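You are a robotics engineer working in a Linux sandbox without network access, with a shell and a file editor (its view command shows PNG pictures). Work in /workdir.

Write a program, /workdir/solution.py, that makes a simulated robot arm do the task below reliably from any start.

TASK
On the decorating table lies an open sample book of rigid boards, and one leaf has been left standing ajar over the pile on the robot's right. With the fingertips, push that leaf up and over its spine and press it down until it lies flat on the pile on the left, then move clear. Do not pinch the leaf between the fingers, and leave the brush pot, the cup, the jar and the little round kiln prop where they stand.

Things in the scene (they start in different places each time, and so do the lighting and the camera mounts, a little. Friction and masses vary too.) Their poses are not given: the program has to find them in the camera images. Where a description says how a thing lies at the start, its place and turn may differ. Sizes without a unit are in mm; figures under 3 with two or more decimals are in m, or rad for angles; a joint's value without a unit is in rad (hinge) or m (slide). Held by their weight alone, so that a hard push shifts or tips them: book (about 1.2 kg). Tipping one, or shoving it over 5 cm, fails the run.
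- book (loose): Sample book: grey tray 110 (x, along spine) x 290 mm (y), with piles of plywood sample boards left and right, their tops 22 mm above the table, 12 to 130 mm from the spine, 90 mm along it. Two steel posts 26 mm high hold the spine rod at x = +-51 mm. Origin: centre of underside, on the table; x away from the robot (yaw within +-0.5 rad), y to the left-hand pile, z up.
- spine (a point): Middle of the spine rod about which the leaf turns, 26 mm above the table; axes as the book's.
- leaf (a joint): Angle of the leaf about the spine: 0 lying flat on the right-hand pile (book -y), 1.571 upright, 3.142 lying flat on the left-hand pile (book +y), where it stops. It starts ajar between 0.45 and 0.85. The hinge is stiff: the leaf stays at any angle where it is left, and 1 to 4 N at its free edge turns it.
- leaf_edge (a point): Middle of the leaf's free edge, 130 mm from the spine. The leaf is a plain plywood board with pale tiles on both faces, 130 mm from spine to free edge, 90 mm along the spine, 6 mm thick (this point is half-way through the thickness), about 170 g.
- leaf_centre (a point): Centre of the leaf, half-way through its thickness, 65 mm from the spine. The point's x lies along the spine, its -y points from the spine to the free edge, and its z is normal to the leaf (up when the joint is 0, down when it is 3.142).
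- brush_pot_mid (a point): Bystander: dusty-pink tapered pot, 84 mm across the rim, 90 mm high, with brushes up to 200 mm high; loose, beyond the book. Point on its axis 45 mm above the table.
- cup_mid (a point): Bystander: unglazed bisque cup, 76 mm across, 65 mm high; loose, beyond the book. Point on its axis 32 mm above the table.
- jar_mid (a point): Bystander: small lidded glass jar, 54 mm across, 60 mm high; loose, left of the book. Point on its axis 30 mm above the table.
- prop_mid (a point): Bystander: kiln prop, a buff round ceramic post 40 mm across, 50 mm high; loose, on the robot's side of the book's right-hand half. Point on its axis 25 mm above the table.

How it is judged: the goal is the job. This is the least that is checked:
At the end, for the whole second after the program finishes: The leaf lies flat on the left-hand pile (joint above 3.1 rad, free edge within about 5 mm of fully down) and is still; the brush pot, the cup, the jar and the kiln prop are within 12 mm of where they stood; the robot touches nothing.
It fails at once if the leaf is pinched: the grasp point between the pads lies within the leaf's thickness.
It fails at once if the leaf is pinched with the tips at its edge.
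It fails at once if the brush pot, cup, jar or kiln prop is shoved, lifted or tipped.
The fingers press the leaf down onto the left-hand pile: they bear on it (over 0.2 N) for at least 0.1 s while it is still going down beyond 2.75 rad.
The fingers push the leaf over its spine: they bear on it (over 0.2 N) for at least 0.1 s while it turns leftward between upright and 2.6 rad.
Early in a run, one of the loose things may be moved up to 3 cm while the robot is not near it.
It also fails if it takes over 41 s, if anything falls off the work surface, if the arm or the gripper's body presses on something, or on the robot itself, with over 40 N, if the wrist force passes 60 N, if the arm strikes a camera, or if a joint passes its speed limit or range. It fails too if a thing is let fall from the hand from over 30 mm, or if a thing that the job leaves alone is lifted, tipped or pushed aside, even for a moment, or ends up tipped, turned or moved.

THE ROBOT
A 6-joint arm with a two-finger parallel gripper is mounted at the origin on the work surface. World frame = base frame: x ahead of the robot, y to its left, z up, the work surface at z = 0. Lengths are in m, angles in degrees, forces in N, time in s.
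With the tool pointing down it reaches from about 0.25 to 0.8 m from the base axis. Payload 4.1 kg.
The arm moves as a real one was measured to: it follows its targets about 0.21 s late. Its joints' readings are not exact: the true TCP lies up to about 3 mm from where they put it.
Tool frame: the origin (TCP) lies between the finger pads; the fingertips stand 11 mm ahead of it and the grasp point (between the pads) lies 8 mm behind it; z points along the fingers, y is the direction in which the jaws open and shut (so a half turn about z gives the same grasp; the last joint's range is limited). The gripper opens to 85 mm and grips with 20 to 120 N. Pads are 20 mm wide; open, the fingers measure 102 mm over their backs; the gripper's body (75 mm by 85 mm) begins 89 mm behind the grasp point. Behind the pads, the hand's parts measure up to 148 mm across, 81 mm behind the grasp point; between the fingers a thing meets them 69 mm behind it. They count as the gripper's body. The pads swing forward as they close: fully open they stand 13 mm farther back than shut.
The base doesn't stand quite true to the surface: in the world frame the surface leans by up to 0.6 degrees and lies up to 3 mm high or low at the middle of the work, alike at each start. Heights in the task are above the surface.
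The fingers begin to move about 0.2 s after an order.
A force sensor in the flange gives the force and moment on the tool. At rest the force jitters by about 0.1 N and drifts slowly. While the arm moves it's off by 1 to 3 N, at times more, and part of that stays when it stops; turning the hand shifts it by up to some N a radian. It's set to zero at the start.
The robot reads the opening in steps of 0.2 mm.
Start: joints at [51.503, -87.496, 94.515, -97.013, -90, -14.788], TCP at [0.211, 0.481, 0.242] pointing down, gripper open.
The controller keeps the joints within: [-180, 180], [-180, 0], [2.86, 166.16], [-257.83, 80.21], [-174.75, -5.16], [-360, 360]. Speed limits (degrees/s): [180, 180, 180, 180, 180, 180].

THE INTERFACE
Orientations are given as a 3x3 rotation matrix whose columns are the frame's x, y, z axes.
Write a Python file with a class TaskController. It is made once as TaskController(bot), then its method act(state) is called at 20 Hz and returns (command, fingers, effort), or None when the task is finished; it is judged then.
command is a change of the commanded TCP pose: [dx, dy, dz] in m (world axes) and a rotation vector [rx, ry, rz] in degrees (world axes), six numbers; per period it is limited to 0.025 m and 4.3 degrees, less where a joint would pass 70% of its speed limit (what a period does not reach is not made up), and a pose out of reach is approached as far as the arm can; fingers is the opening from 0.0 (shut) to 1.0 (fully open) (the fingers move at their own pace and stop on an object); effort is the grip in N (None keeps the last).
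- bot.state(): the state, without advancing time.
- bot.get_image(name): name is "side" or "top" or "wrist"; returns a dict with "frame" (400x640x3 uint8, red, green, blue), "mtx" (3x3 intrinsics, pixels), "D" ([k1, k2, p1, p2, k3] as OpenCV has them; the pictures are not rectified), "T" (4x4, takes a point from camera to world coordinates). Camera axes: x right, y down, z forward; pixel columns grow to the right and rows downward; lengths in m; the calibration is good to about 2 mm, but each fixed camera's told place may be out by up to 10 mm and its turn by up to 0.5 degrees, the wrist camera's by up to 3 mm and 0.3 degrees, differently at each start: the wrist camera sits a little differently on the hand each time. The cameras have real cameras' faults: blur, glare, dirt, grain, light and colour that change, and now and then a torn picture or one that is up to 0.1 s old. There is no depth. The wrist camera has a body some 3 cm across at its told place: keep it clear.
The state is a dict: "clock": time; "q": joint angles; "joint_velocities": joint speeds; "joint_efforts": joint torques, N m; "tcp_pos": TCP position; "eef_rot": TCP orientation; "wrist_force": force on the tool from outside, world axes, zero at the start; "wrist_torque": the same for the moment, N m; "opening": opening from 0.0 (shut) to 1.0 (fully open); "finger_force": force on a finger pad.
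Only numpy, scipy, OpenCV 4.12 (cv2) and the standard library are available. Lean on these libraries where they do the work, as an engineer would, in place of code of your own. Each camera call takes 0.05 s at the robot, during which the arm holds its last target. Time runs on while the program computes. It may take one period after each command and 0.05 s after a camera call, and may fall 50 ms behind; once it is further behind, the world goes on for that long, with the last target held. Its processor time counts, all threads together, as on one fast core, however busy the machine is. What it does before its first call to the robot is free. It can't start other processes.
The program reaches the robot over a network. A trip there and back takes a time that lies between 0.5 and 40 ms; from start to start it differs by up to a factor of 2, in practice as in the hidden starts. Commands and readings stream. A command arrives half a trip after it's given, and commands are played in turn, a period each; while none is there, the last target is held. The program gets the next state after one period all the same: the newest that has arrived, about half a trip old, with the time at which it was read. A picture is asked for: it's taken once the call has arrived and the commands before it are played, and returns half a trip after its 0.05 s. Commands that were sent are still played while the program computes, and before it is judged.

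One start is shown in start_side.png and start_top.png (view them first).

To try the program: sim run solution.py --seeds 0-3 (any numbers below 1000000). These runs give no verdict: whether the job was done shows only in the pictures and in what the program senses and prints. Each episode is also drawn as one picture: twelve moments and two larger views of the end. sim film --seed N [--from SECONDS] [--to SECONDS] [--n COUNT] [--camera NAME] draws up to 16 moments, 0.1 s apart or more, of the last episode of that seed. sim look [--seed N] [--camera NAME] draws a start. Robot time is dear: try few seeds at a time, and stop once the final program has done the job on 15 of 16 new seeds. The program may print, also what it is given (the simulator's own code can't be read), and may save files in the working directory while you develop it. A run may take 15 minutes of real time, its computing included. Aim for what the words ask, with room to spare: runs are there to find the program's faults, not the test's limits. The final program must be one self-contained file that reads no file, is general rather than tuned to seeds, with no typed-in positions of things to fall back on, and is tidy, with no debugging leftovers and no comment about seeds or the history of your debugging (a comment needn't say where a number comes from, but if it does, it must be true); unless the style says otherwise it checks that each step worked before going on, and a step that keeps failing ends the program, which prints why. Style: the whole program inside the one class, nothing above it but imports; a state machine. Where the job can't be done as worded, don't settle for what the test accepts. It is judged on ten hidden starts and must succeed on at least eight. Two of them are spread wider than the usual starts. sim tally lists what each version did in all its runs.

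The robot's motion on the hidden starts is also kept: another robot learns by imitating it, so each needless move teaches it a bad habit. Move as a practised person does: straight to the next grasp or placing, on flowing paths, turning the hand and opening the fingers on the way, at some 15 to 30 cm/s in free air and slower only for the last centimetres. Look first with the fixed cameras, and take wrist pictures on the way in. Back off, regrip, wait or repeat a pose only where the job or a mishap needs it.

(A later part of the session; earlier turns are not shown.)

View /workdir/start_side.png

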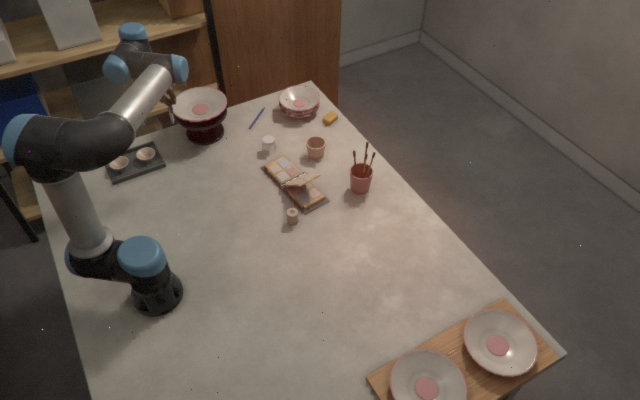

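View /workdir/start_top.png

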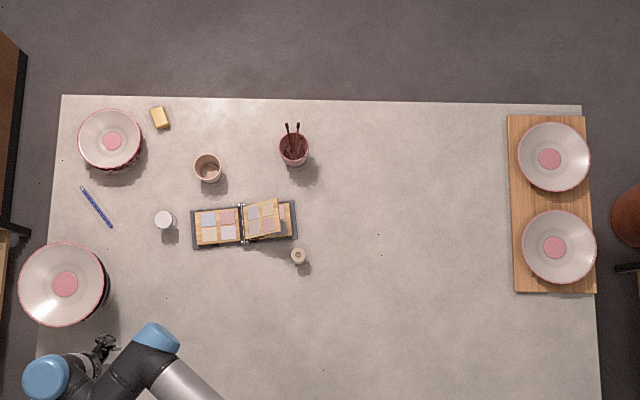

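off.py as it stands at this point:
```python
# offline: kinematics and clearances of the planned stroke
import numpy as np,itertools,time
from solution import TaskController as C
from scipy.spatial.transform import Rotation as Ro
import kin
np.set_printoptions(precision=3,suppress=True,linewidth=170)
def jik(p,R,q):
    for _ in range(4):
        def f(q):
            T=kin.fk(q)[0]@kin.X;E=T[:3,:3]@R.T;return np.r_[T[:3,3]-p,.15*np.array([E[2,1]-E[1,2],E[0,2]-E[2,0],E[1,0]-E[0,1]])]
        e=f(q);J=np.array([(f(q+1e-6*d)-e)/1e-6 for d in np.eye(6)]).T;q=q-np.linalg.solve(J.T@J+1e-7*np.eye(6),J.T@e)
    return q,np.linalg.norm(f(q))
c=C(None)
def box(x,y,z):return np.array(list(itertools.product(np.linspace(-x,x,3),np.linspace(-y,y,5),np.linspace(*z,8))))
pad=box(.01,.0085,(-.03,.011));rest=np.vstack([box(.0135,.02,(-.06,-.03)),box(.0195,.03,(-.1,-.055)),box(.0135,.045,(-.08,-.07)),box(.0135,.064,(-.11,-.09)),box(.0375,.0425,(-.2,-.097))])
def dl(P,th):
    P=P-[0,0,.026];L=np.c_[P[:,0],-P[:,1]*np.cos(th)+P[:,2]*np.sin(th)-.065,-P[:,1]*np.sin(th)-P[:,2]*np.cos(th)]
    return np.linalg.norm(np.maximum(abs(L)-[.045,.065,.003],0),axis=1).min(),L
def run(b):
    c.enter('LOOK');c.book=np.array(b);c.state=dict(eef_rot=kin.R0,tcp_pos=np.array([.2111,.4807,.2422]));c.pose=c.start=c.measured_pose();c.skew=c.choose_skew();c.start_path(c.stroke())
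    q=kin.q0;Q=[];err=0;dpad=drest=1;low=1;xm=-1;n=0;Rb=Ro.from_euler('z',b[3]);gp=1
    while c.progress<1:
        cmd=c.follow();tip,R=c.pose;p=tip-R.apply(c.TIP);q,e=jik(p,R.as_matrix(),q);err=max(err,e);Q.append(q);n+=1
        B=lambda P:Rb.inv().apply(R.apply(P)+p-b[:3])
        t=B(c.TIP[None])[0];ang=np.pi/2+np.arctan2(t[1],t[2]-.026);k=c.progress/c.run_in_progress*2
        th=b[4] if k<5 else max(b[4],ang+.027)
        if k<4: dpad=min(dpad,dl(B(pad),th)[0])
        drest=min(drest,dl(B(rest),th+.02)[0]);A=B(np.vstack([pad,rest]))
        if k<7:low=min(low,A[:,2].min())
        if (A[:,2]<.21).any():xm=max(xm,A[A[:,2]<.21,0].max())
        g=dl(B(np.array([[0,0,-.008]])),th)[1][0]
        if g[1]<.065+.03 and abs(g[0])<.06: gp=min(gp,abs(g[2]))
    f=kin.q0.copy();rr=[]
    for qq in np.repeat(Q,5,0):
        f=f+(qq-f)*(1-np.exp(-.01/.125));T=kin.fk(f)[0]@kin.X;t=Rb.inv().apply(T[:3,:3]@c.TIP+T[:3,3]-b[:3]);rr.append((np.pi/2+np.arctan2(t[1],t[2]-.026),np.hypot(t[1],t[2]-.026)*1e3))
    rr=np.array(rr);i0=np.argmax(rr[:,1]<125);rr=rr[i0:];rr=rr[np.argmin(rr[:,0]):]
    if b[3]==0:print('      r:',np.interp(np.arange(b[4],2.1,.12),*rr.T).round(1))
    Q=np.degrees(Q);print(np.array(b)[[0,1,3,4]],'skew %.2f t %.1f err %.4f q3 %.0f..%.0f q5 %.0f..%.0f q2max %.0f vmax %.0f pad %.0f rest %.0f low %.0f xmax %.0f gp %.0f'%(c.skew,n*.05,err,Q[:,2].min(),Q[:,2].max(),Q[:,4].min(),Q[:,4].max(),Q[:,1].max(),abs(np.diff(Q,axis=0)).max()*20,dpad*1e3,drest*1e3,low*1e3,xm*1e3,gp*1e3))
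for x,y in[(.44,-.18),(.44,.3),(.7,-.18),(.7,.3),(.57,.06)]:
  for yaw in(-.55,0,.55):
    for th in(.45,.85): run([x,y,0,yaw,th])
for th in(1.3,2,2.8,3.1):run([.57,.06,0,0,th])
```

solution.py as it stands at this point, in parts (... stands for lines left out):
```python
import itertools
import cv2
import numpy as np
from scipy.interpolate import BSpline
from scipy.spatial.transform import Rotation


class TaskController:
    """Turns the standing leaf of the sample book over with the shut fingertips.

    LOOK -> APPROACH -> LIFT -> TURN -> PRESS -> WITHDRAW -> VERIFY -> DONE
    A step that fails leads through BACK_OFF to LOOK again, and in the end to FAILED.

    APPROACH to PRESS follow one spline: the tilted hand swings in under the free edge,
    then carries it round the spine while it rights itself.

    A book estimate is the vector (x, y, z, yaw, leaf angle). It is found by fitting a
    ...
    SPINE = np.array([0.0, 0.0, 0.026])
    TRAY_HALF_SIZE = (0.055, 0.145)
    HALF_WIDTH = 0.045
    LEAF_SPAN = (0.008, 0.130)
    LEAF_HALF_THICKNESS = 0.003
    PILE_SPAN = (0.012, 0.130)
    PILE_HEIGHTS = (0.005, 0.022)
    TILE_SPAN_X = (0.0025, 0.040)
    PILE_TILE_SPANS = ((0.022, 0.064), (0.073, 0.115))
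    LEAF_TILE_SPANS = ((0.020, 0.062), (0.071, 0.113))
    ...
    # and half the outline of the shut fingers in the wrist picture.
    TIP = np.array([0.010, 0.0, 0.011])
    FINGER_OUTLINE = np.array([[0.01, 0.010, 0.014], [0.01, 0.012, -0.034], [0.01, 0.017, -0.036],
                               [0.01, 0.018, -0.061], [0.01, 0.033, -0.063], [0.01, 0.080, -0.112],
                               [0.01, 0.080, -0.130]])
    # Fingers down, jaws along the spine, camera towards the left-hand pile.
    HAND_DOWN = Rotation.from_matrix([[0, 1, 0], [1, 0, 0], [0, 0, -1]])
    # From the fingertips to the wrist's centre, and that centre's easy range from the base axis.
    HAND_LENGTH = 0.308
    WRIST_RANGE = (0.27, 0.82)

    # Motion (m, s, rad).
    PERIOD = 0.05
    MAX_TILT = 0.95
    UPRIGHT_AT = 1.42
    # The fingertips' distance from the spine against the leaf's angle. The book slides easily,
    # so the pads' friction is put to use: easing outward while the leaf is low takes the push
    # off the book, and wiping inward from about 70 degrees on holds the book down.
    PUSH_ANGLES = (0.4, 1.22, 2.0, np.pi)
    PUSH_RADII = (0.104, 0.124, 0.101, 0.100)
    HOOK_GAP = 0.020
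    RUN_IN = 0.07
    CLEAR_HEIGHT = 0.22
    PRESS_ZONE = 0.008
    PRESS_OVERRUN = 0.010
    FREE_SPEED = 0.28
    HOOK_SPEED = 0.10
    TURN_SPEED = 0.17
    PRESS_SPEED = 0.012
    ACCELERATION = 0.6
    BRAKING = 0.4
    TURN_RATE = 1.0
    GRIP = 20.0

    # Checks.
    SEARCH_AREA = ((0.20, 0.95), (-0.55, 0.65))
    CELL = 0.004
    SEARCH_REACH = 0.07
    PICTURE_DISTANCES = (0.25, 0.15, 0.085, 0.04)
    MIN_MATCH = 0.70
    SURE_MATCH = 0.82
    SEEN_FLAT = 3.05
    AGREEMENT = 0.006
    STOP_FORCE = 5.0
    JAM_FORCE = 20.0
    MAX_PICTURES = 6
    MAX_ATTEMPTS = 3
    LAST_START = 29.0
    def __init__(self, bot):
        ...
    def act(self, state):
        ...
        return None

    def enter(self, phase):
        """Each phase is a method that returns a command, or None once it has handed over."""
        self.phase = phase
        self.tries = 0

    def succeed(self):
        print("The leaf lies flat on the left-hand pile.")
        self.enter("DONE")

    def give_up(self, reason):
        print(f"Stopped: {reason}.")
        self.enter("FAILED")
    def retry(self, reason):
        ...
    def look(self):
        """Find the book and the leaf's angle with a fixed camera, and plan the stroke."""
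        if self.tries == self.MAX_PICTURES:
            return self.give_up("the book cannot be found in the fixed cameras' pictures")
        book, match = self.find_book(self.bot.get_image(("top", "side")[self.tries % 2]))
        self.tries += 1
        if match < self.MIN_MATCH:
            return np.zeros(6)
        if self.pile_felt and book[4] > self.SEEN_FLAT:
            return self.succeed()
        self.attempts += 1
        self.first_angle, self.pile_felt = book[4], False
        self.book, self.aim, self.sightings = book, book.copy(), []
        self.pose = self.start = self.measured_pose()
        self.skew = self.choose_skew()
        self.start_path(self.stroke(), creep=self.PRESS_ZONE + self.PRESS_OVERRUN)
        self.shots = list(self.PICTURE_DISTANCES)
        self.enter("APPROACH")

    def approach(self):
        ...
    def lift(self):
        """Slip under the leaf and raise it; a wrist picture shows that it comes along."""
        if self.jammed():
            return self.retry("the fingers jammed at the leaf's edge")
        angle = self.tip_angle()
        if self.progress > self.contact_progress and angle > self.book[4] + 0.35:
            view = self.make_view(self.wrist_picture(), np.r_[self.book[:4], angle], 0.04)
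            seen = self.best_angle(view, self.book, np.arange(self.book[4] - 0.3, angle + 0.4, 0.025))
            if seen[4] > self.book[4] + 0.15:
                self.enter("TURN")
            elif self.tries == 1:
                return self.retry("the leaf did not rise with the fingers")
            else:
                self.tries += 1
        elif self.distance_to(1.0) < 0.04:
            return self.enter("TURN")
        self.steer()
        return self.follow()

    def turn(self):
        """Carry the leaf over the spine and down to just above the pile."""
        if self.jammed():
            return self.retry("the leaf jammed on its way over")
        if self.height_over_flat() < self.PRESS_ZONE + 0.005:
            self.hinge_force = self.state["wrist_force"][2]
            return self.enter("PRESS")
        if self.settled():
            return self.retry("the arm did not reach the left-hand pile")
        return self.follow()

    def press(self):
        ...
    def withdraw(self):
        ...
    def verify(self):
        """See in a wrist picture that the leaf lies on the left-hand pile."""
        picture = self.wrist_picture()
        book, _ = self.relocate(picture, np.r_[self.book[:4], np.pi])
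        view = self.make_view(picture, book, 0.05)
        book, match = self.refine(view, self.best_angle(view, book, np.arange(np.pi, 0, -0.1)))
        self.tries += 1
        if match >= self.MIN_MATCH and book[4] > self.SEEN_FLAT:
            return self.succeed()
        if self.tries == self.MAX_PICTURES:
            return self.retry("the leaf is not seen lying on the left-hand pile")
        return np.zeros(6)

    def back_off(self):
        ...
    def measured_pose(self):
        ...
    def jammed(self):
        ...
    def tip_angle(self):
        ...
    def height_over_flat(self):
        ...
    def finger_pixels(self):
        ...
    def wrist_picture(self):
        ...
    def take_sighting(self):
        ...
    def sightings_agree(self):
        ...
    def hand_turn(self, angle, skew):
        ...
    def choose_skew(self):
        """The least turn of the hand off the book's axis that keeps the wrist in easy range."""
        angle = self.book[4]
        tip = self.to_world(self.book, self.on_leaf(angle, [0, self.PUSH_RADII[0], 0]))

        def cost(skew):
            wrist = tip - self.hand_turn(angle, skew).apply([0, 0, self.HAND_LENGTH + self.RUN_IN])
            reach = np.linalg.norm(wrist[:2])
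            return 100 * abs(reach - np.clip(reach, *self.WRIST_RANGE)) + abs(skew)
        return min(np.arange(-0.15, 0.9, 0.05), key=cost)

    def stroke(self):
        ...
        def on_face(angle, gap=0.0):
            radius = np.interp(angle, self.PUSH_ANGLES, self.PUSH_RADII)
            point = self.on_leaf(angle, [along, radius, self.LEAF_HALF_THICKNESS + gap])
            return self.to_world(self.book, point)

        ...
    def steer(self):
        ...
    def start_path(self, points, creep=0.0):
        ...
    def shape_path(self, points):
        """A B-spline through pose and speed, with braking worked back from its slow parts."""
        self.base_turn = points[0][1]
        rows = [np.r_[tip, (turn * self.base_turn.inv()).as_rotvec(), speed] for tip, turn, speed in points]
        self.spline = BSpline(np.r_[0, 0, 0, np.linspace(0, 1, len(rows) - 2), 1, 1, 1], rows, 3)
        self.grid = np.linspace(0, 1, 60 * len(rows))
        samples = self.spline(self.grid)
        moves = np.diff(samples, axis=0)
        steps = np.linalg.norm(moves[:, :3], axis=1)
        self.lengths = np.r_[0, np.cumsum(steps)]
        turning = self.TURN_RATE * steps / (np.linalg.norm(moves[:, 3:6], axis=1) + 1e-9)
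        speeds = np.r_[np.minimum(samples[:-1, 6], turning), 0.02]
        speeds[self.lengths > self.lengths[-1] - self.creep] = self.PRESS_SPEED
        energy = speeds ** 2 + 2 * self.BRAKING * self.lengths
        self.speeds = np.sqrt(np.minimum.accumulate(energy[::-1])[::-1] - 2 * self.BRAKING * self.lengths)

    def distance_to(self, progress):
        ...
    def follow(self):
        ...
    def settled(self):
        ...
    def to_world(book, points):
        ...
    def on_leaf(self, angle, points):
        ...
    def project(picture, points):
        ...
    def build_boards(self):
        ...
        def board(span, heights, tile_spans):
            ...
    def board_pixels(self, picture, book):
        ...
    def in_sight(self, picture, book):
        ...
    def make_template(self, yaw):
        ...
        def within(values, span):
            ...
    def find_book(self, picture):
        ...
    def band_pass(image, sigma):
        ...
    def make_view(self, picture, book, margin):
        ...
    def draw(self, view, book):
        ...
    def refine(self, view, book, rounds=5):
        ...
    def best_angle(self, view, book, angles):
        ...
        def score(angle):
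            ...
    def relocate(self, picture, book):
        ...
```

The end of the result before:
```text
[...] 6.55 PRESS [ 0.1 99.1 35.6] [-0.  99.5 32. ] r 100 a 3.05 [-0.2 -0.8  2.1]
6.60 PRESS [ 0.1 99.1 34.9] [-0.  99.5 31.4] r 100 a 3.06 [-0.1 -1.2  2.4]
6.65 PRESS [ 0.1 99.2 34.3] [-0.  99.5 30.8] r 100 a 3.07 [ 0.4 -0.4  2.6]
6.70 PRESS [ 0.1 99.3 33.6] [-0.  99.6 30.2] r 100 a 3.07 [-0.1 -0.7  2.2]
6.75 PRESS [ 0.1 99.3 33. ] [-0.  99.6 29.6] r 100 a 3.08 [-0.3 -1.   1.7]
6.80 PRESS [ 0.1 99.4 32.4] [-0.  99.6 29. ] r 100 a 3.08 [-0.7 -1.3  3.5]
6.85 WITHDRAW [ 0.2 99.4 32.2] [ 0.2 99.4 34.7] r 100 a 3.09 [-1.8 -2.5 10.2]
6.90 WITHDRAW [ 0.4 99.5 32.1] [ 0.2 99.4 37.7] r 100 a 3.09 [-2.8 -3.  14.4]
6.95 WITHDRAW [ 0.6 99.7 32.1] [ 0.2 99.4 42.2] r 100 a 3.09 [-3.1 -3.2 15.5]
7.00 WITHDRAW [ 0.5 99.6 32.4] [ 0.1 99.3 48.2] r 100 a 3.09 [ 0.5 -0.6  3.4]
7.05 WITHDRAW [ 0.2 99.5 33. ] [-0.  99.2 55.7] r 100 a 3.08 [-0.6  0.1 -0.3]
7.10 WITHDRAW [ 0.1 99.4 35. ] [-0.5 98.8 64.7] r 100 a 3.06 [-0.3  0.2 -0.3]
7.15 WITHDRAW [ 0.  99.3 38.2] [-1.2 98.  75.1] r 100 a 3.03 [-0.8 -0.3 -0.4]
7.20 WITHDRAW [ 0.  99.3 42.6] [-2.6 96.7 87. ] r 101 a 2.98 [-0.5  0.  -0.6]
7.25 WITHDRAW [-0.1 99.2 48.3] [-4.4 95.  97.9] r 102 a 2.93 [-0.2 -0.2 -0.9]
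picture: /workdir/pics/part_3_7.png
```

```bash
cd /workdir; python3 - <<'E'
s=open('solution.py').read()
def rep(a,b):
    global s
    assert s.count(a)==1,a
    s=s.replace(a,b)
rep("TURN_RATE = 1.0","TURN_RATE = 1.3")
rep("TURN_SPEED = 0.17","TURN_SPEED = 0.19")
rep("PUSH_ANGLES = (0.4, 1.22, 2.0, np.pi)","PUSH_ANGLES = (0.4, 1.27, 2.0, np.pi)")
rep("PUSH_RADII = (0.104, 0.124, 0.101, 0.100)","PUSH_RADII = (0.105, 0.128, 0.101, 0.100)")
rep("and raise it; a wrist picture shows that it comes along.","and raise it past upright; a wrist picture shows that it came along.")
rep("angle > self.book[4] + 0.35:","angle > max(self.book[4] + 0.35, 1.85):")
rep("np.arange(self.book[4] - 0.3, angle + 0.4, 0.025))","np.arange(angle + 0.4, 0.2, -0.04))")
rep("if seen[4] > self.book[4] + 0.15:","if seen[4] > angle - 0.3:")
rep("did not rise with","did not come over with")
rep('''        """Carry the leaf over the spine and down to just above the pile."""''','''        """Carry the leaf down to just above the pile."""''')
rep("LIFT -> TURN","LIFT -> LOWER");s=s.replace('self.enter("TURN")','self.enter("LOWER")').replace("def turn(self)","def lower(self)")
rep("the leaf jammed on its way over","the leaf jammed on its way down");rep("the fingers jammed at the leaf's edge","the leaf jammed on its way up")
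open('solution.py','w').write(s)
E
python3 off.py | cut -c1-150
```

```text
[ 0.44 -0.18 -0.55  0.45] skew 0.00 t 6.2 err 0.0000 q3 95..130 q5 -90..-55 q2max -67 vmax 111 pad 13 rest 15 low 39 xmax 64 gp 9
[ 0.44 -0.18 -0.55  0.85] skew 0.00 t 5.7 err 0.0000 q3 95..126 q5 -90..-64 q2max -79 vmax 82 pad 17 rest 19 low 91 xmax 64 gp 10
      r: [108.7 109.9 111.9 114.3 116.9 119.3 120.2 119.  116.7 113.4 109.4 105.3 102.3 100.4]
[ 0.44 -0.18  0.    0.45] skew 0.00 t 6.4 err 0.0000 q3 63..127 q5 -90..-67 q2max -47 vmax 88 pad 13 rest 15 low 39 xmax 64 gp 9
      r: [119.1 120.1 121.5 121.2 119.1 116.2 112.4 108.3 104.5 101.8 100.1]
[ 0.44 -0.18  0.    0.85] skew 0.00 t 5.8 err 0.0000 q3 78..127 q5 -90..-73 q2max -66 vmax 75 pad 16 rest 19 low 91 xmax 64 gp 10
[ 0.44 -0.18  0.55  0.45] skew 0.15 t 6.5 err 0.0000 q3 32..133 q5 -90..-72 q2max -31 vmax 99 pad 14 rest 12 low 39 xmax 60 gp 9
[ 0.44 -0.18  0.55  0.85] skew 0.00 t 5.9 err 0.0000 q3 57..133 q5 -90..-78 q2max -53 vmax 90 pad 17 rest 19 low 91 xmax 64 gp 10
[ 0.44  0.3  -0.55  0.45] skew -0.15 t 4.7 err 0.0000 q3 95..155 q5 -90..-37 q2max -65 vmax 120 pad 12 rest 12 low 39 xmax 91 gp 9
[ 0.44  0.3  -0.55  0.85] skew 0.00 t 4.0 err 0.0000 q3 95..145 q5 -90..-58 q2max -65 vmax 83 pad 17 rest 19 low 91 xmax 64 gp 10
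      r: [108.4 109.1 110.6 112.6 115.1 117.5 118.4 117.5 115.6 112.4 108.9 105.  102.2 100.4]
[0.44 0.3  0.   0.45] skew 0.00 t 4.9 err 0.0000 q3 95..128 q5 -90..-43 q2max -68 vmax 97 pad 14 rest 15 low 39 xmax 64 gp 9
      r: [118.8 119.2 120.4 120.  118.1 115.2 111.8 107.9 104.3 101.7 100.2]
[0.44 0.3  0.   0.85] skew 0.00 t 4.2 err 0.0000 q3 95..124 q5 -90..-58 q2max -68 vmax 76 pad 16 rest 19 low 91 xmax 64 gp 10
[0.44 0.3  0.55 0.45] skew 0.00 t 5.0 err 0.0000 q3 83..112 q5 -90..-54 q2max -58 vmax 98 pad 15 rest 15 low 39 xmax 64 gp 9
[0.44 0.3  0.55 0.85] skew 0.00 t 4.4 err 0.0000 q3 90..112 q5 -90..-65 q2max -73 vmax 89 pad 16 rest 19 low 91 xmax 64 gp 10
[ 0.7  -0.18 -0.55  0.45] skew 0.00 t 6.6 err 0.0000 q3 68..124 q5 -90..-41 q2max -48 vmax 74 pad 13 rest 15 low 39 xmax 64 gp 9
[ 0.7  -0.18 -0.55  0.85] skew 0.00 t 6.0 err 0.0000 q3 68..118 q5 -90..-59 q2max -48 vmax 74 pad 16 rest 19 low 91 xmax 64 gp 10
      r: [108.4 108.9 110.2 112.1 114.5 117.  118.  117.3 115.5 112.7 109.  105.1 102.1 100.3]
[ 0.7  -0.18  0.    0.45] skew 0.35 t 6.7 err 0.0000 q3 44..120 q5 -90..-45 q2max -36 vmax 71 pad 11 rest 7 low 39 xmax 53 gp 9
      r: [119.  119.5 120.6 120.3 118.3 115.5 112.1 108.  104.4 101.7 100.1]
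[ 0.7  -0.18  0.    0.85] skew 0.10 t 6.2 err 0.0000 q3 32..113 q5 -90..-64 q2max -38 vmax 70 pad 16 rest 18 low 91 xmax 62 gp 10
[ 0.7  -0.18  0.55  0.45] skew 0.85 t 6.8 err 0.0000 q3 24..118 q5 -90..-45 q2max -25 vmax 75 pad 6 rest 3 low 39 xmax 30 gp 5
[ 0.7  -0.18  0.55  0.85] skew 0.80 t 6.2 err 0.0000 q3 35..113 q5 -90..-61 q2max -39 vmax 69 pad 8 rest 13 low 91 xmax 31 gp 6
[ 0.7   0.3  -0.55  0.45] skew 0.00 t 5.2 err 0.0000 q3 47..124 q5 -90..-37 q2max -36 vmax 111 pad 15 rest 15 low 39 xmax 64 gp 9
[ 0.7   0.3  -0.55  0.85] skew 0.00 t 4.7 err 0.0000 q3 47..109 q5 -90..-60 q2max -36 vmax 108 pad 16 rest 19 low 91 xmax 64 gp 10
      r: [108.3 108.8 110.2 112.2 114.5 116.9 118.  117.4 115.4 112.5 108.9 105.  102.1 100.4]
[0.7  0.3  0.   0.45] skew 0.00 t 5.5 err 0.0000 q3 57..110 q5 -90..-38 q2max -42 vmax 74 pad 14 rest 15 low 39 xmax 64 gp 9
      r: [118.7 119.1 120.1 119.7 117.8 115.2 111.8 107.9 104.3 101.7 100.1]
[0.7  0.3  0.   0.85] skew 0.00 t 4.9 err 0.0000 q3 57..103 q5 -90..-58 q2max -42 vmax 74 pad 16 rest 19 low 91 xmax 64 gp 10
[0.7  0.3  0.55 0.45] skew 0.35 t 5.6 err 0.0000 q3 49..105 q5 -90..-42 q2max -37 vmax 72 pad 11 rest 7 low 38 xmax 53 gp 9
[0.7  0.3  0.55 0.85] skew 0.15 t 5.1 err 0.0000 q3 35..99 q5 -90..-62 q2max -39 vmax 69 pad 15 rest 18 low 91 xmax 60 gp 10
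[ 0.57  0.06 -0.55  0.45] skew 0.00 t 5.6 err 0.0000 q3 95..130 q5 -90..-39 q2max -63 vmax 79 pad 14 rest 15 low 39 xmax 64 gp 9
[ 0.57  0.06 -0.55  0.85] skew 0.00 t 5.0 err 0.0000 q3 94..122 q5 -90..-58 q2max -63 vmax 76 pad 16 rest 19 low 91 xmax 64 gp 10
      r: [108.5 109.3 110.8 112.9 115.3 117.5 118.3 117.4 115.5 112.5 108.8 105.  102.1 100.3]
[0.57 0.06 0.   0.45] skew 0.00 t 5.8 err 0.0000 q3 81..119 q5 -90..-51 q2max -56 vmax 72 pad 15 rest 15 low 39 xmax 64 gp 9
      r: [118.8 119.2 120.2 119.7 117.8 115.2 111.7 107.9 104.2 101.6 100. ]
[0.57 0.06 0.   0.85] skew 0.00 t 5.2 err 0.0000 q3 87..114 q5 -90..-63 q2max -68 vmax 68 pad 15 rest 19 low 91 xmax 64 gp 10
[0.57 0.06 0.55 0.45] skew 0.05 t 5.9 err 0.0000 q3 33..113 q5 -90..-63 q2max -32 vmax 76 pad 14 rest 14 low 39 xmax 63 gp 9
[0.57 0.06 0.55 0.85] skew 0.00 t 5.3 err 0.0000 q3 55..112 q5 -90..-72 q2max -52 vmax 71 pad 17 rest 19 low 91 xmax 64 gp 10
      r: [124.8 119.9 115.  110.2 105.8 102.6 100.7]
[0.57 0.06 0.   1.3 ] skew 0.00 t 4.5 err 0.0000 q3 90..107 q5 -90..-83 q2max -68 vmax 50 pad 17 rest 19 low 141 xmax 64 gp 10
      r: [101.5]
[0.57 0.06 0.   2.  ] skew 0.00 t 3.9 err 0.0000 q3 91..104 q5 -90..-90 q2max -68 vmax 47 pad 19 rest 19 low 115 xmax 64 gp 20
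      r: []
[0.57 0.06 0.   2.8 ] skew 0.00 t 3.5 err 0.0000 q3 91..104 q5 -90..-90 q2max -68 vmax 47 pad 19 rest 40 low 60 xmax 64 gp 21
      r: []
[0.57 0.06 0.   3.1 ] skew 0.00 t 3.4 err 0.0000 q3 92..104 q5 -90..-90 q2max -68 vmax 47 pad 29 rest 40 low 47 xmax 64 gp 21
```

```bash
cd /workdir; python3 - <<'E'
s=open('solution.py').read()
def rep(a,b):
    global s
    assert s.count(a)==1,a
    s=s.replace(a,b)
rep("(0.105, 0.128, 0.101, 0.100)\n","(0.105, 0.127, 0.101, 0.100)\n    MAX_FIRST_RADIUS = 0.117\n")
rep("            radius = np.interp(angle, self.PUSH_ANGLES, self.PUSH_RADII)\n","""            radius = min(np.interp(angle, self.PUSH_ANGLES, self.PUSH_RADII),
                         self.MAX_FIRST_RADIUS + 0.03 * (angle - first))
""")
rep('''    def succeed(self):
        print("The leaf lies flat on the left-hand pile.")''','''    def succeed(self, book):
        moved = 1000 * np.linalg.norm(book[:2] - self.book[:2])
        print(f"The leaf lies flat on the left-hand pile ({book[4]:.2f} rad); "
              f"the book moved about {moved:.0f} mm.")''')
s=s.replace("self.succeed()","self.succeed(book)")
open('solution.py','w').write(s)
E
cat solution.py dbg_tail.py > dbg.py;  sim run dbg.py --seeds 7-10 | grep -v drawn
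```

```text
seed 7: ran (9.24 s, 0.1 s of it while the program computed)
  peaks (forces smoothed over 0.04 s; joint_speed as a share of its limit): {'wrist_N': 13.53, 'joint_speed': 0.41}
  printed:
    0.00 LOOK; 
      fit 0.00 [ 0.6569  0.1883  0.     -0.2684  0.5595] 0.91 0.00 APPROACH; 
      fit 1.90 [ 0.6578  0.1928  0.0055 -0.2617  0.5545] 0.91 
      fit 2.38 [ 0.659   0.1934  0.003  -0.2617  0.5348] 0.90 
      fit 2.71 [ 0.659   0.1934  0.0016 -0.2645  0.5484] 0.87 
      fit 2.99 [ 0.658   0.193   0.0025 -0.2724  0.5579] 0.88 3.23 LIFT; lift seen 2.01 tip 1.93; 5.22 LOWER; 6.05 PRESS; 6.60 WITHDRAW; 7.85 VERIFY; 
      fit 7.85 [ 0.6578  0.1967  0.0036 -0.2707  3.1059] 0.91 
      fit 7.85 [ 0.658   0.1965  0.0053 -0.2693  3.1346] 0.92 The leaf lies flat on the left-hand pile (3.13 rad); the book moved about 3 mm.
    7.85 DONE; 
      skew 0.00 stop height 2.8 mm, hinge 0.9
      SLID [-1.8  2.8  2.8] yaw -0.005
seed 8: ran (8.77 s, 0.09 s of it while the program computed)
  peaks (forces smoothed over 0.04 s; joint_speed as a share of its limit): {'wrist_N': 26.58, 'joint_speed': 0.47}
  printed:
    0.00 LOOK; 
      fit 0.00 [0.4056 0.1134 0.     0.2846 0.7806] 0.86 0.00 APPROACH; 
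      fit 1.68 [0.4045 0.1209 0.0007 0.266  0.7806] 0.86 
      fit 2.12 [0.4057 0.1199 0.004  0.2799 0.8023] 0.90 
      fit 2.45 [0.4056 0.1198 0.0036 0.2829 0.7548] 0.91 
      fit 2.73 [0.4055 0.1202 0.0022 0.2816 0.7717] 0.89 2.95 LIFT; lift seen 2.00 tip 1.92; 4.75 LOWER; 5.58 PRESS; 6.13 WITHDRAW; 7.38 VERIFY; 
      fit 7.38 [0.4049 0.1221 0.0039 0.2883 3.0906] 0.90 
      fit 7.38 [0.4047 0.122  0.0044 0.2872 3.0999] 0.91 The leaf lies flat on the left-hand pile (3.10 rad); the book moved about 2 mm.
    7.38 DONE; 
      skew 0.00 stop height 2.8 mm, hinge 0.5
      SLID [-0.2  2.3  0.8] yaw 0.006
seed 9: ran (9.72 s, 0.07 s of it while the program computed)
  peaks (forces smoothed over 0.04 s; joint_speed as a share of its limit): {'wrist_N': 18.65, 'joint_speed': 0.32}
  printed:
    0.00 LOOK; 
      fit 0.00 [ 0.6885  0.0167 -0.      0.2745  0.7091] 0.87 0.00 APPROACH; 
      fit 2.52 [0.6806 0.017  0.0031 0.2656 0.8589] 0.93 
      fit 2.94 [0.6816 0.0174 0.0019 0.2775 0.7241] 0.94 
      fit 3.27 [0.6813 0.0186 0.0009 0.2841 0.6841] 0.93 
      fit 3.54 [0.6803 0.0179 0.0016 0.2752 0.7129] 0.88 3.77 LIFT; lift seen 1.99 tip 1.91; 5.67 LOWER; 6.49 PRESS; 7.09 WITHDRAW; 8.34 VERIFY; 
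      fit 8.34 [0.68   0.0184 0.0035 0.2808 3.1451] 0.92 
      fit 8.34 [0.68   0.0184 0.0034 0.2811 3.1435] 0.92 The leaf lies flat on the left-hand pile (3.14 rad); the book moved about 1 mm.
    8.34 DONE; 
      skew 0.10 stop height 2.5 mm, hinge 0.5
      SLID [-1.1  0.8  1.8] yaw 0.004
seed 10: ran (9.97 s, 0.07 s of it while the program computed)
  peaks (forces smoothed over 0.04 s; joint_speed as a share of its limit): {'wrist_N': 20.26, 'joint_speed': 0.36}
  printed:
    0.00 LOOK; 
      fit 0.00 [ 0.5972 -0.1567 -0.     -0.3536  0.6309] 0.92 0.00 APPROACH; 
      fit 2.75 [ 0.6003 -0.1578  0.0011 -0.3537  0.7701] 0.93 
      fit 3.17 [ 0.6013 -0.1574  0.0002 -0.3474  0.6236] 0.94 
      fit 3.49 [ 0.6008 -0.1582  0.0005 -0.3479  0.6381] 0.90 
      fit 3.76 [ 0.6    -0.1587  0.0005 -0.3485  0.6506] 0.88 3.98 LIFT; lift seen 1.99 tip 1.91; 5.92 LOWER; 6.75 PRESS; 7.35 WITHDRAW; 8.60 VERIFY; 
      fit 8.60 [ 0.6005 -0.1569  0.003  -0.3465  3.1407] 0.93 
      fit 8.60 [ 0.6006 -0.157   0.0028 -0.345   3.14  ] 0.93 The leaf lies flat on the left-hand pile (3.14 rad); the book moved about 1 mm.
    8.60 DONE; 
      skew 0.00 stop height 2.3 mm, hinge 1.2
      SLID [-0.5  0.9  2.3] yaw 0.003
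4 run
```

```bash
cd /workdir; sed -i 's/np.arange(-0.15, 0.9, 0.05)/np.arange(-0.3, 0.9, 0.05)/' solution.py
python3 - <<'E'
s=open('off.py').read()
s=s[:s.index("for x,y in[")]
s=s.replace("if b[3]==0:print","if 0:print").replace("gp*1e3))","gp*1e3),abs(np.diff(Q,axis=0)).max(0).argmax(),abs(np.diff(Q,axis=0)).max(1).argmax())")
s+='''for x,y in[(.35,-.22),(.35,.05),(.35,.3),(.4,.25),(.4,-.16),(.74,-.1),(.68,-.2),(.74,.3)]:
  for yaw in(-.55,0,.55): run([x,y,0,yaw,.45])
'''
open('off2.py','w').write(s)
E
python3 off2.py
```

```text
[ 0.35 -0.22 -0.55  0.45] skew -0.00 t 6.4 err 0.0000 q3 95..131 q5 -90..-62 q2max -66 vmax 153 pad 13 rest 15 low 38 xmax 64 gp 9 5 27
[ 0.35 -0.22  0.    0.45] skew -0.00 t 6.5 err 0.0000 q3 66..137 q5 -90..-69 q2max -49 vmax 102 pad 14 rest 15 low 39 xmax 64 gp 9 5 25
[ 0.35 -0.22  0.55  0.45] skew -0.00 t 6.6 err 0.0000 q3 40..142 q5 -90..-74 q2max -36 vmax 118 pad 14 rest 15 low 39 xmax 64 gp 9 5 24
[ 0.35  0.05 -0.55  0.45] skew -0.00 t 5.4 err 0.0000 q3 95..145 q5 -90..-60 q2max -88 vmax 199 pad 13 rest 15 low 39 xmax 64 gp 9 5 25
[0.35 0.05 0.   0.45] skew -0.00 t 5.5 err 0.0000 q3 95..137 q5 -90..-63 q2max -75 vmax 111 pad 14 rest 15 low 39 xmax 64 gp 9 5 22
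[0.35 0.05 0.55 0.45] skew -0.00 t 5.6 err 0.0000 q3 84..143 q5 -90..-68 q2max -60 vmax 114 pad 13 rest 15 low 39 xmax 64 gp 9 5 20
[ 0.35  0.3  -0.55  0.45] skew -0.30 t 4.5 err 0.0000 q3 95..156 q5 -90..-44 q2max -73 vmax 177 pad 12 rest 8 low 39 xmax 122 gp 9 5 20
[0.35 0.3  0.   0.45] skew -0.00 t 4.7 err 0.0000 q3 95..140 q5 -90..-46 q2max -76 vmax 127 pad 15 rest 15 low 39 xmax 64 gp 9 5 20
[0.35 0.3  0.55 0.45] skew -0.00 t 4.8 err 0.0000 q3 95..121 q5 -90..-56 q2max -68 vmax 122 pad 14 rest 15 low 38 xmax 64 gp 9 5 15
[ 0.4   0.25 -0.55  0.45] skew -0.20 t 4.8 err 0.0000 q3 95..153 q5 -90..-43 q2max -72 vmax 143 pad 13 rest 11 low 39 xmax 100 gp 9 5 22
[0.4  0.25 0.   0.45] skew -0.00 t 4.9 err 0.0000 q3 95..131 q5 -90..-47 q2max -76 vmax 106 pad 14 rest 15 low 38 xmax 64 gp 9 5 21
[0.4  0.25 0.55 0.45] skew -0.00 t 5.0 err 0.0000 q3 88..122 q5 -90..-58 q2max -61 vmax 106 pad 13 rest 15 low 39 xmax 64 gp 9 5 16
[ 0.4  -0.16 -0.55  0.45] skew -0.00 t 6.2 err 0.0000 q3 95..130 q5 -90..-58 q2max -71 vmax 129 pad 13 rest 15 low 38 xmax 64 gp 9 5 27
[ 0.4  -0.16  0.    0.45] skew -0.00 t 6.3 err 0.0000 q3 72..133 q5 -90..-67 q2max -52 vmax 95 pad 15 rest 15 low 39 xmax 64 gp 9 5 24
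[ 0.4  -0.16  0.55  0.45] skew -0.00 t 6.4 err 0.0000 q3 42..139 q5 -90..-73 q2max -37 vmax 105 pad 14 rest 15 low 39 xmax 64 gp 9 5 22
[ 0.74 -0.1  -0.55  0.45] skew -0.00 t 6.4 err 0.0000 q3 61..122 q5 -90..-39 q2max -44 vmax 75 pad 14 rest 15 low 38 xmax 64 gp 9 4 97
[ 0.74 -0.1   0.    0.45] skew 0.30 t 6.6 err 0.0000 q3 48..118 q5 -90..-43 q2max -37 vmax 72 pad 10 rest 9 low 39 xmax 55 gp 9 4 103
[ 0.74 -0.1   0.55  0.45] skew 0.85 t 6.6 err 0.0000 q3 37..116 q5 -90..-42 q2max -31 vmax 72 pad 5 rest 3 low 39 xmax 30 gp 5 4 104
[ 0.68 -0.2  -0.55  0.45] skew -0.00 t 6.6 err 0.0000 q3 72..124 q5 -90..-43 q2max -49 vmax 73 pad 14 rest 15 low 39 xmax 64 gp 9 4 103
[ 0.68 -0.2   0.    0.45] skew 0.35 t 6.8 err 0.0000 q3 44..121 q5 -90..-47 q2max -36 vmax 70 pad 12 rest 7 low 39 xmax 53 gp 9 4 107
[ 0.68 -0.2   0.55  0.45] skew 0.85 t 6.8 err 0.0000 q3 23..119 q5 -90..-46 q2max -25 vmax 76 pad 4 rest 3 low 38 xmax 30 gp 5 2 71
[ 0.74  0.3  -0.55  0.45] skew -0.00 t 5.3 err 0.0000 q3 32..120 q5 -90..-37 q2max -29 vmax 119 pad 13 rest 15 low 39 xmax 64 gp 9 2 78
[0.74 0.3  0.   0.45] skew -0.00 t 5.6 err 0.0000 q3 45..108 q5 -90..-38 q2max -36 vmax 74 pad 15 rest 15 low 39 xmax 64 gp 9 4 82
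[0.74 0.3  0.55 0.45] skew 0.50 t 5.7 err 0.0000 q3 52..106 q5 -90..-39 q2max -37 vmax 74 pad 9 rest 3 low 38 xmax 46 gp 8 4 85
```

```bash
cd /workdir; python3 - <<'E'
s=open('solution.py').read()
def rep(a,b):
    global s
    assert s.count(a)==1,a
    s=s.replace(a,b)
rep('''        turning = self.TURN_RATE * steps / (np.linalg.norm(moves[:, 3:6], axis=1) + 1e-9)
        speeds = np.r_[np.minimum(samples[:-1, 6], turning), 0.02]
''','''        # Neither the hand nor the arm about its base may turn so fast that commands are cut short.
        turns = Rotation.from_rotvec(samples[:, 3:6]) * self.base_turn
        x, y, _ = (samples[:, :3] - turns.apply([0, 0, self.HAND_LENGTH])).T
        swing = np.arctan2(y, x) - np.arcsin(np.minimum(self.WRIST_OFFSET / np.hypot(x, y), 1.0))
        times = np.max([steps / samples[:-1, 6], np.linalg.norm(moves[:, 3:6], axis=1) / self.TURN_RATE,
                        np.abs(np.diff(swing)) / self.SWING_RATE], axis=0)
        speeds = np.r_[steps / (times + 1e-12), 0.02]
''')
rep("    TURN_RATE = 1.3\n","    TURN_RATE = 1.3\n    SWING_RATE = 1.1\n")
rep('''    # From the fingertips to the wrist's centre, and that centre's easy range from the base axis.
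    HAND_LENGTH = 0.308
''','''    # The wrist's centre: its distance behind the fingertips, its offset from the arm's plane,
    # and its easy range from the base axis.
    HAND_LENGTH = 0.308
    WRIST_OFFSET = 0.133
''')
open('solution.py','w').write(s)
E
python3 off2.py | cut -c1-135; cat solution.py | sed -n 1,330p
```

```text
[ 0.35 -0.22 -0.55  0.45] skew -0.00 t 7.0 err 0.0000 q3 95..131 q5 -90..-62 q2max -66 vmax 69 pad 15 rest 15 low 39 xmax 64 gp 9 5 37
[ 0.35 -0.22  0.    0.45] skew -0.00 t 6.7 err 0.0000 q3 66..137 q5 -90..-69 q2max -49 vmax 76 pad 14 rest 15 low 39 xmax 64 gp 9 5 35
[ 0.35 -0.22  0.55  0.45] skew -0.00 t 6.9 err 0.0000 q3 40..142 q5 -90..-74 q2max -36 vmax 79 pad 14 rest 15 low 39 xmax 64 gp 9 5 35
[ 0.35  0.05 -0.55  0.45] skew -0.00 t 6.6 err 0.0000 q3 95..145 q5 -90..-60 q2max -88 vmax 89 pad 14 rest 15 low 38 xmax 64 gp 9 5 87
[0.35 0.05 0.   0.45] skew -0.00 t 5.8 err 0.0000 q3 95..137 q5 -90..-63 q2max -75 vmax 84 pad 15 rest 15 low 39 xmax 64 gp 9 5 33
[0.35 0.05 0.55 0.45] skew -0.00 t 5.8 err 0.0000 q3 84..143 q5 -90..-69 q2max -60 vmax 94 pad 14 rest 15 low 39 xmax 64 gp 9 5 28
[ 0.35  0.3  -0.55  0.45] skew -0.30 t 5.3 err 0.0000 q3 95..157 q5 -90..-44 q2max -73 vmax 104 pad 10 rest 9 low 39 xmax 122 gp 9 5 63
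[0.35 0.3  0.   0.45] skew -0.00 t 5.0 err 0.0000 q3 95..140 q5 -90..-46 q2max -76 vmax 107 pad 13 rest 15 low 39 xmax 64 gp 9 5 28
[0.35 0.3  0.55 0.45] skew -0.00 t 4.9 err 0.0000 q3 95..121 q5 -90..-56 q2max -68 vmax 117 pad 14 rest 15 low 39 xmax 64 gp 9 5 19
[ 0.4   0.25 -0.55  0.45] skew -0.20 t 5.4 err 0.0000 q3 95..153 q5 -90..-43 q2max -72 vmax 106 pad 13 rest 11 low 39 xmax 100 gp 9 5 6
[0.4  0.25 0.   0.45] skew -0.00 t 5.1 err 0.0000 q3 95..131 q5 -90..-47 q2max -76 vmax 98 pad 15 rest 15 low 39 xmax 64 gp 9 5 27
[0.4  0.25 0.55 0.45] skew -0.00 t 5.1 err 0.0000 q3 88..122 q5 -90..-58 q2max -61 vmax 105 pad 14 rest 15 low 39 xmax 64 gp 9 5 18
[ 0.4  -0.16 -0.55  0.45] skew -0.00 t 6.7 err 0.0000 q3 95..130 q5 -90..-58 q2max -71 vmax 73 pad 15 rest 15 low 39 xmax 64 gp 9 5 102
[ 0.4  -0.16  0.    0.45] skew -0.00 t 6.5 err 0.0000 q3 72..133 q5 -90..-67 q2max -52 vmax 78 pad 14 rest 15 low 39 xmax 64 gp 9 5 32
[ 0.4  -0.16  0.55  0.45] skew -0.00 t 6.6 err 0.0000 q3 42..139 q5 -90..-73 q2max -37 vmax 84 pad 14 rest 15 low 38 xmax 64 gp 9 5 31
[ 0.74 -0.1  -0.55  0.45] skew -0.00 t 6.4 err 0.0000 q3 61..122 q5 -90..-39 q2max -44 vmax 75 pad 14 rest 15 low 38 xmax 64 gp 9 4 97
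[ 0.74 -0.1   0.    0.45] skew 0.30 t 6.6 err 0.0000 q3 48..118 q5 -90..-43 q2max -37 vmax 72 pad 10 rest 9 low 39 xmax 55 gp 9 4 103
[ 0.74 -0.1   0.55  0.45] skew 0.85 t 6.6 err 0.0000 q3 37..116 q5 -90..-42 q2max -31 vmax 72 pad 5 rest 3 low 39 xmax 30 gp 5 4 104
[ 0.68 -0.2  -0.55  0.45] skew -0.00 t 6.6 err 0.0000 q3 72..124 q5 -90..-43 q2max -49 vmax 73 pad 15 rest 15 low 39 xmax 64 gp 9 4 103
[ 0.68 -0.2   0.    0.45] skew 0.35 t 6.8 err 0.0000 q3 44..121 q5 -90..-47 q2max -36 vmax 70 pad 12 rest 7 low 39 xmax 53 gp 9 4 107
[ 0.68 -0.2   0.55  0.45] skew 0.85 t 6.8 err 0.0000 q3 23..119 q5 -90..-46 q2max -25 vmax 76 pad 4 rest 3 low 38 xmax 30 gp 5 2 71
[ 0.74  0.3  -0.55  0.45] skew -0.00 t 5.3 err 0.0000 q3 32..120 q5 -90..-37 q2max -29 vmax 119 pad 13 rest 15 low 39 xmax 64 gp 9 2 78
[0.74 0.3  0.   0.45] skew -0.00 t 5.6 err 0.0000 q3 45..108 q5 -90..-38 q2max -36 vmax 74 pad 15 rest 15 low 39 xmax 64 gp 9 4 82
[0.74 0.3  0.55 0.45] skew 0.50 t 5.7 err 0.0000 q3 52..106 q5 -90..-39 q2max -37 vmax 74 pad 9 rest 3 low 38 xmax 46 gp 8 4 85
import itertools

import cv2
import numpy as np
from scipy.interpolate import BSpline
from scipy.spatial.transform import Rotation


class TaskController:
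    """Turns the standing leaf of the sample book over with the shut fingertips.

    LOOK -> APPROACH -> LIFT -> LOWER -> PRESS -> WITHDRAW -> VERIFY -> DONE
    A step that fails leads through BACK_OFF to LOOK again, and in the end to FAILED.

    APPROACH to PRESS follow one spline: the tilted hand swings in under the free edge,
    then carries it round the spine while it rights itself.

    A book estimate is the vector (x, y, z, yaw, leaf angle). It is found by fitting a
    drawing of the book's plywood to the yellowness of a picture.
    """

    # The book, in its own frame (m).
    SPINE = np.array([0.0, 0.0, 0.026])
    TRAY_HALF_SIZE = (0.055, 0.145)
    HALF_WIDTH = 0.045
    LEAF_SPAN = (0.008, 0.130)
    LEAF_HALF_THICKNESS = 0.003
    PILE_SPAN = (0.012, 0.130)
    PILE_HEIGHTS = (0.005, 0.022)
    TILE_SPAN_X = (0.0025, 0.040)
    PILE_TILE_SPANS = ((0.022, 0.064), (0.073, 0.115))
    LEAF_TILE_SPANS = ((0.020, 0.062), (0.071, 0.113))

    # The hand, in the tool frame (m): the edge of the fingertips that bears on the leaf,
    # and half the outline of the shut fingers in the wrist picture.
    TIP = np.array([0.010, 0.0, 0.011])
    FINGER_OUTLINE = np.array([[0.01, 0.010, 0.014], [0.01, 0.012, -0.034], [0.01, 0.017, -0.036],
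                               [0.01, 0.018, -0.061], [0.01, 0.033, -0.063], [0.01, 0.080, -0.112],
                               [0.01, 0.080, -0.130]])
    # Fingers down, jaws along the spine, camera towards the left-hand pile.
    HAND_DOWN = Rotation.from_matrix([[0, 1, 0], [1, 0, 0], [0, 0, -1]])
    # The wrist's centre: its distance behind the fingertips, its offset from the arm's plane,
    # and its easy range from the base axis.
    HAND_LENGTH = 0.308
    WRIST_OFFSET = 0.133
    WRIST_RANGE = (0.27, 0.82)

    # Motion (m, s, rad).
    PERIOD = 0.05
    MAX_TILT = 0.95
    UPRIGHT_AT = 1.42
    # The fingertips' distance from the spine against the leaf's angle. The book slides easily,
    # so the pads' friction is put to use: easing outward while the leaf is low takes the push
    # off the book, and wiping inward from about 70 degrees on holds the book down.
    PUSH_ANGLES = (0.4, 1.27, 2.0, np.pi)
    PUSH_RADII = (0.105, 0.127, 0.101, 0.100)
    MAX_FIRST_RADIUS = 0.117
    HOOK_GAP = 0.020
    RUN_IN = 0.07
    CLEAR_HEIGHT = 0.22
    PRESS_ZONE = 0.008
    PRESS_OVERRUN = 0.010
    FREE_SPEED = 0.28
    HOOK_SPEED = 0.10
    TURN_SPEED = 0.19
    PRESS_SPEED = 0.012
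    ACCELERATION = 0.6
    BRAKING = 0.4
    TURN_RATE = 1.3
    SWING_RATE = 1.1
    GRIP = 20.0

    # Checks.
    SEARCH_AREA = ((0.20, 0.95), (-0.55, 0.65))
    CELL = 0.004
    SEARCH_REACH = 0.07
    PICTURE_DISTANCES = (0.25, 0.15, 0.085, 0.04)
    MIN_MATCH = 0.70
    SURE_MATCH = 0.82
    SEEN_FLAT = 3.05
    AGREEMENT = 0.006
    STOP_FORCE = 5.0
    JAM_FORCE = 20.0
    MAX_PICTURES = 6
    MAX_ATTEMPTS = 3
    LAST_START = 29.0

    def __init__(self, bot):
        cv2.setNumThreads(1)
        self.bot = bot
        self.build_boards()
        self.templates = [(yaw, self.make_template(yaw)) for yaw in np.linspace(-0.8, 0.8, 21)]
        self.home = None
        self.attempts = 0
        self.pile_felt = False
        self.enter("LOOK")

    # -------------------------------------------------------------- state machine

    def act(self, state):
        self.state = state
        if self.home is None:
            self.home = self.measured_pose()
            self.fingers = self.finger_pixels()
        while self.phase not in ("DONE", "FAILED"):
            command = getattr(self, self.phase.lower())()
            if command is not None:
                return command, 0.0, self.GRIP
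        return None

    def enter(self, phase):
        """Each phase is a method that returns a command, or None once it has handed over."""
        self.phase = phase
        self.tries = 0

    def succeed(self, book):
        moved = 1000 * np.linalg.norm(book[:2] - self.book[:2])
        print(f"The leaf lies flat on the left-hand pile ({book[4]:.2f} rad); "
              f"the book moved about {moved:.0f} mm.")
        self.enter("DONE")

    def give_up(self, reason):
        print(f"Stopped: {reason}.")
        self.enter("FAILED")

    def retry(self, reason):
        """Draw the fingers back along themselves and go where the cameras see the book."""
        print(f"{self.phase} failed: {reason}.")
        self.reason = reason
        tip, turn = self.pose
        back = tip - turn.apply([0, 0, 0.08])
        above = np.r_[back[:2], max(back[2], self.CLEAR_HEIGHT + 0.05)]
        before = self.to_world(self.book, [-0.12, 0.0, self.CLEAR_HEIGHT + 0.05])
        self.start_path([(tip, turn, self.HOOK_SPEED), (back, turn, self.HOOK_SPEED),
                         (above, turn, self.FREE_SPEED), (before, turn, self.FREE_SPEED),
                         (*self.home, self.FREE_SPEED)])
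        self.enter("BACK_OFF")

    def look(self):
        """Find the book and the leaf's angle with a fixed camera, and plan the stroke."""
        if self.tries == self.MAX_PICTURES:
            return self.give_up("the book cannot be found in the fixed cameras' pictures")
        book, match = self.find_book(self.bot.get_image(("top", "side")[self.tries % 2]))
        self.tries += 1
        if match < self.MIN_MATCH:
            return np.zeros(6)
        if self.pile_felt and book[4] > self.SEEN_FLAT:
            return self.succeed(book)
        self.attempts += 1
        self.first_angle, self.pile_felt = book[4], False
        self.book, self.aim, self.sightings = book, book.copy(), []
        self.pose = self.start = self.measured_pose()
        self.skew = self.choose_skew()
        self.start_path(self.stroke(), creep=self.PRESS_ZONE + self.PRESS_OVERRUN)
        self.shots = list(self.PICTURE_DISTANCES)
        self.enter("APPROACH")

    def approach(self):
        """Swing in behind the free edge, steering by wrist pictures taken on the way."""
        if self.jammed():
            return self.retry("the hand met something on the way in")
        ahead = self.distance_to(self.run_in_progress)
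        if self.shots and ahead < self.shots[0]:
            self.shots.pop(0)
            self.take_sighting()
        elif ahead < 0.01 and not self.sightings_agree():
            if self.tries == self.MAX_PICTURES:
                return self.retry("the wrist camera does not confirm where the book lies")
            self.tries += 1
            self.take_sighting()
            self.speed = 0.0
            return np.zeros(6)
        elif ahead < 0.01:
            return self.enter("LIFT")
        self.steer()
        return self.follow()

    def lift(self):
        """Slip under the leaf and raise it past upright; a wrist picture shows that it came along."""
        if self.jammed():
            return self.retry("the leaf jammed on its way up")
        angle = self.tip_angle()
        if self.progress > self.contact_progress and angle > max(self.book[4] + 0.35, 1.85):
            view = self.make_view(self.wrist_picture(), np.r_[self.book[:4], angle], 0.04)
            seen = self.best_angle(view, self.book, np.arange(angle + 0.4, 0.2, -0.04))
            if seen[4] > angle - 0.3:
                self.enter("LOWER")
            elif self.tries == 1:
                return self.retry("the leaf did not come over with the fingers")
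            else:
                self.tries += 1
        elif self.distance_to(1.0) < 0.04:
            return self.enter("LOWER")
        self.steer()
        return self.follow()

    def lower(self):
        """Carry the leaf down to just above the pile."""
        if self.jammed():
            return self.retry("the leaf jammed on its way down")
        if self.height_over_flat() < self.PRESS_ZONE + 0.005:
            self.hinge_force = self.state["wrist_force"][2]
            return self.enter("PRESS")
        if self.settled():
            return self.retry("the arm did not reach the left-hand pile")
        return self.follow()

    def press(self):
        """Press on slowly until the pile is felt under the leaf."""
        if self.state["wrist_force"][2] > self.hinge_force + self.STOP_FORCE:
            self.pile_felt = True
            tip, turn = self.measured_pose()
            away = self.to_world(self.book, [-0.02, self.PUSH_RADII[-1] - 0.02, 0.15])
            lifted = tip + [0, 0, 0.001]
            self.start_path([(lifted, turn, self.HOOK_SPEED), (tip + [0, 0, 0.03], turn, self.FREE_SPEED),
                             (tip + [0, 0, 0.07], turn, self.FREE_SPEED), (away, turn, self.FREE_SPEED)])
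            return self.enter("WITHDRAW")
        if self.settled():
            return self.retry("the pile was not felt under the leaf")
        return self.follow()

    def withdraw(self):
        if self.settled():
            return self.enter("VERIFY")
        return self.follow()

    def verify(self):
        """See in a wrist picture that the leaf lies on the left-hand pile."""
        picture = self.wrist_picture()
        book, _ = self.relocate(picture, np.r_[self.book[:4], np.pi])
        view = self.make_view(picture, book, 0.05)
        book, match = self.refine(view, self.best_angle(view, book, np.arange(np.pi, 0, -0.1)))
        self.tries += 1
        if match >= self.MIN_MATCH and book[4] > self.SEEN_FLAT:
            return self.succeed(book)
        if self.tries == self.MAX_PICTURES:
            return self.retry("the leaf is not seen lying on the left-hand pile")
        return np.zeros(6)

    def back_off(self):
        if not self.settled():
            return self.follow()
        if self.attempts == self.MAX_ATTEMPTS or self.state["clock"] > self.LAST_START:
            return self.give_up(f"{self.reason}, after {self.attempts} attempts")
        self.enter("LOOK")

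    # -------------------------------------------------------------------- sensing

    def measured_pose(self):
        """A pose is the place of the fingertips' bearing edge and the hand's rotation."""
        turn = Rotation.from_matrix(self.state["eef_rot"])
        return self.state["tcp_pos"] + turn.apply(self.TIP), turn

    def jammed(self):
        return np.linalg.norm(self.state["wrist_force"]) > self.JAM_FORCE

    def tip_angle(self):
        """The leaf angle at which the fingertips stand."""
        offset = self.measured_pose()[0] - self.to_world(self.book, self.SPINE)
        _, y, z = Rotation.from_euler("z", -self.book[3]).apply(offset)
        return np.pi / 2 + np.arctan2(y, z)

    def height_over_flat(self):
        flat = self.book[2] + self.SPINE[2] + self.LEAF_HALF_THICKNESS
        return self.measured_pose()[0][2] - flat

    def finger_pixels(self):
        """Outline of the shut fingers in the wrist picture."""
        outline = np.vstack([self.FINGER_OUTLINE, self.FINGER_OUTLINE[::-1] * [1, -1, 1]])
        points = outline @ self.state["eef_rot"].T + self.state["tcp_pos"]
        return self.project(self.bot.get_image("wrist"), points)

    def wrist_picture(self):
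        return dict(self.bot.get_image("wrist"), fingers=self.fingers)

    def take_sighting(self):
        """Fit the book to a wrist picture; aim at the median of the latest sightings."""
        picture = self.wrist_picture()
        if not self.in_sight(picture, self.aim):
            return
        book, match = self.relocate(picture, self.aim)
        if match >= self.MIN_MATCH:
            self.sightings.append(book)
            latest = np.array(self.sightings[-3:])
            # The fingers hide much of the leaf, so the fixed camera's angle counts twice.
            angle = np.median(np.r_[latest[:, 4], self.first_angle, self.first_angle])
            self.aim = np.r_[np.median(latest[:, :4], axis=0), angle]

    def sightings_agree(self):
        """The newest sighting and at least one before it lie where the hand aims."""
        near = [np.linalg.norm(book[:3] - self.aim[:3]) < self.AGREEMENT for book in self.sightings[-3:]]
        return sum(near) >= 2 and near[-1]

    # --------------------------------------------------------------------- motion

    def hand_turn(self, angle, skew):
        """The hand's rotation for a leaf angle: tilted under the leaf, upright at the end."""
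        tilt = np.clip(self.UPRIGHT_AT - angle, 0.0, self.MAX_TILT)
        return Rotation.from_euler("xz", [tilt, self.book[3] - skew]) * self.HAND_DOWN

    def choose_skew(self):
        """The least turn of the hand off the book's axis that keeps the wrist in easy range."""
        angle = self.book[4]
        tip = self.to_world(self.book, self.on_leaf(angle, [0, self.PUSH_RADII[0], 0]))

        def cost(skew):
            wrist = tip - self.hand_turn(angle, skew).apply([0, 0, self.HAND_LENGTH + self.RUN_IN])
            reach = np.linalg.norm(wrist[:2])
            return 100 * abs(reach - np.clip(reach, *self.WRIST_RANGE)) + abs(skew)
        return min(np.arange(-0.3, 0.9, 0.05), key=cost)

    def stroke(self):
        """Control points (place, rotation, speed) from the start to just below flat."""
        first = min(self.book[4], np.pi - 0.15)
        # A skewed hand pushes nearer the robot, so that its knuckles pass the leaf's corner.
        along = -0.025 * np.sin(self.skew)

        def on_face(angle, gap=0.0):
            radius = min(np.interp(angle, self.PUSH_ANGLES, self.PUSH_RADII),
                         self.MAX_FIRST_RADIUS + 0.03 * (angle - first))
            point = self.on_leaf(angle, [along, radius, self.LEAF_HALF_THICKNESS + gap])
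            return self.to_world(self.book, point)

        tip, turn = self.start
        tilted = self.hand_turn(first, self.skew)
        hook = on_face(first, self.HOOK_GAP) + tilted.apply([0, 0, 0.003])
        behind = hook - tilted.apply([0, 0, self.RUN_IN])
        above = np.r_[behind[:2], self.CLEAR_HEIGHT]
        # Keep to the robot's side of the book, away from the brushes.
        outward = Rotation.from_euler("z", self.book[3]).apply([1, 0, 0])
```

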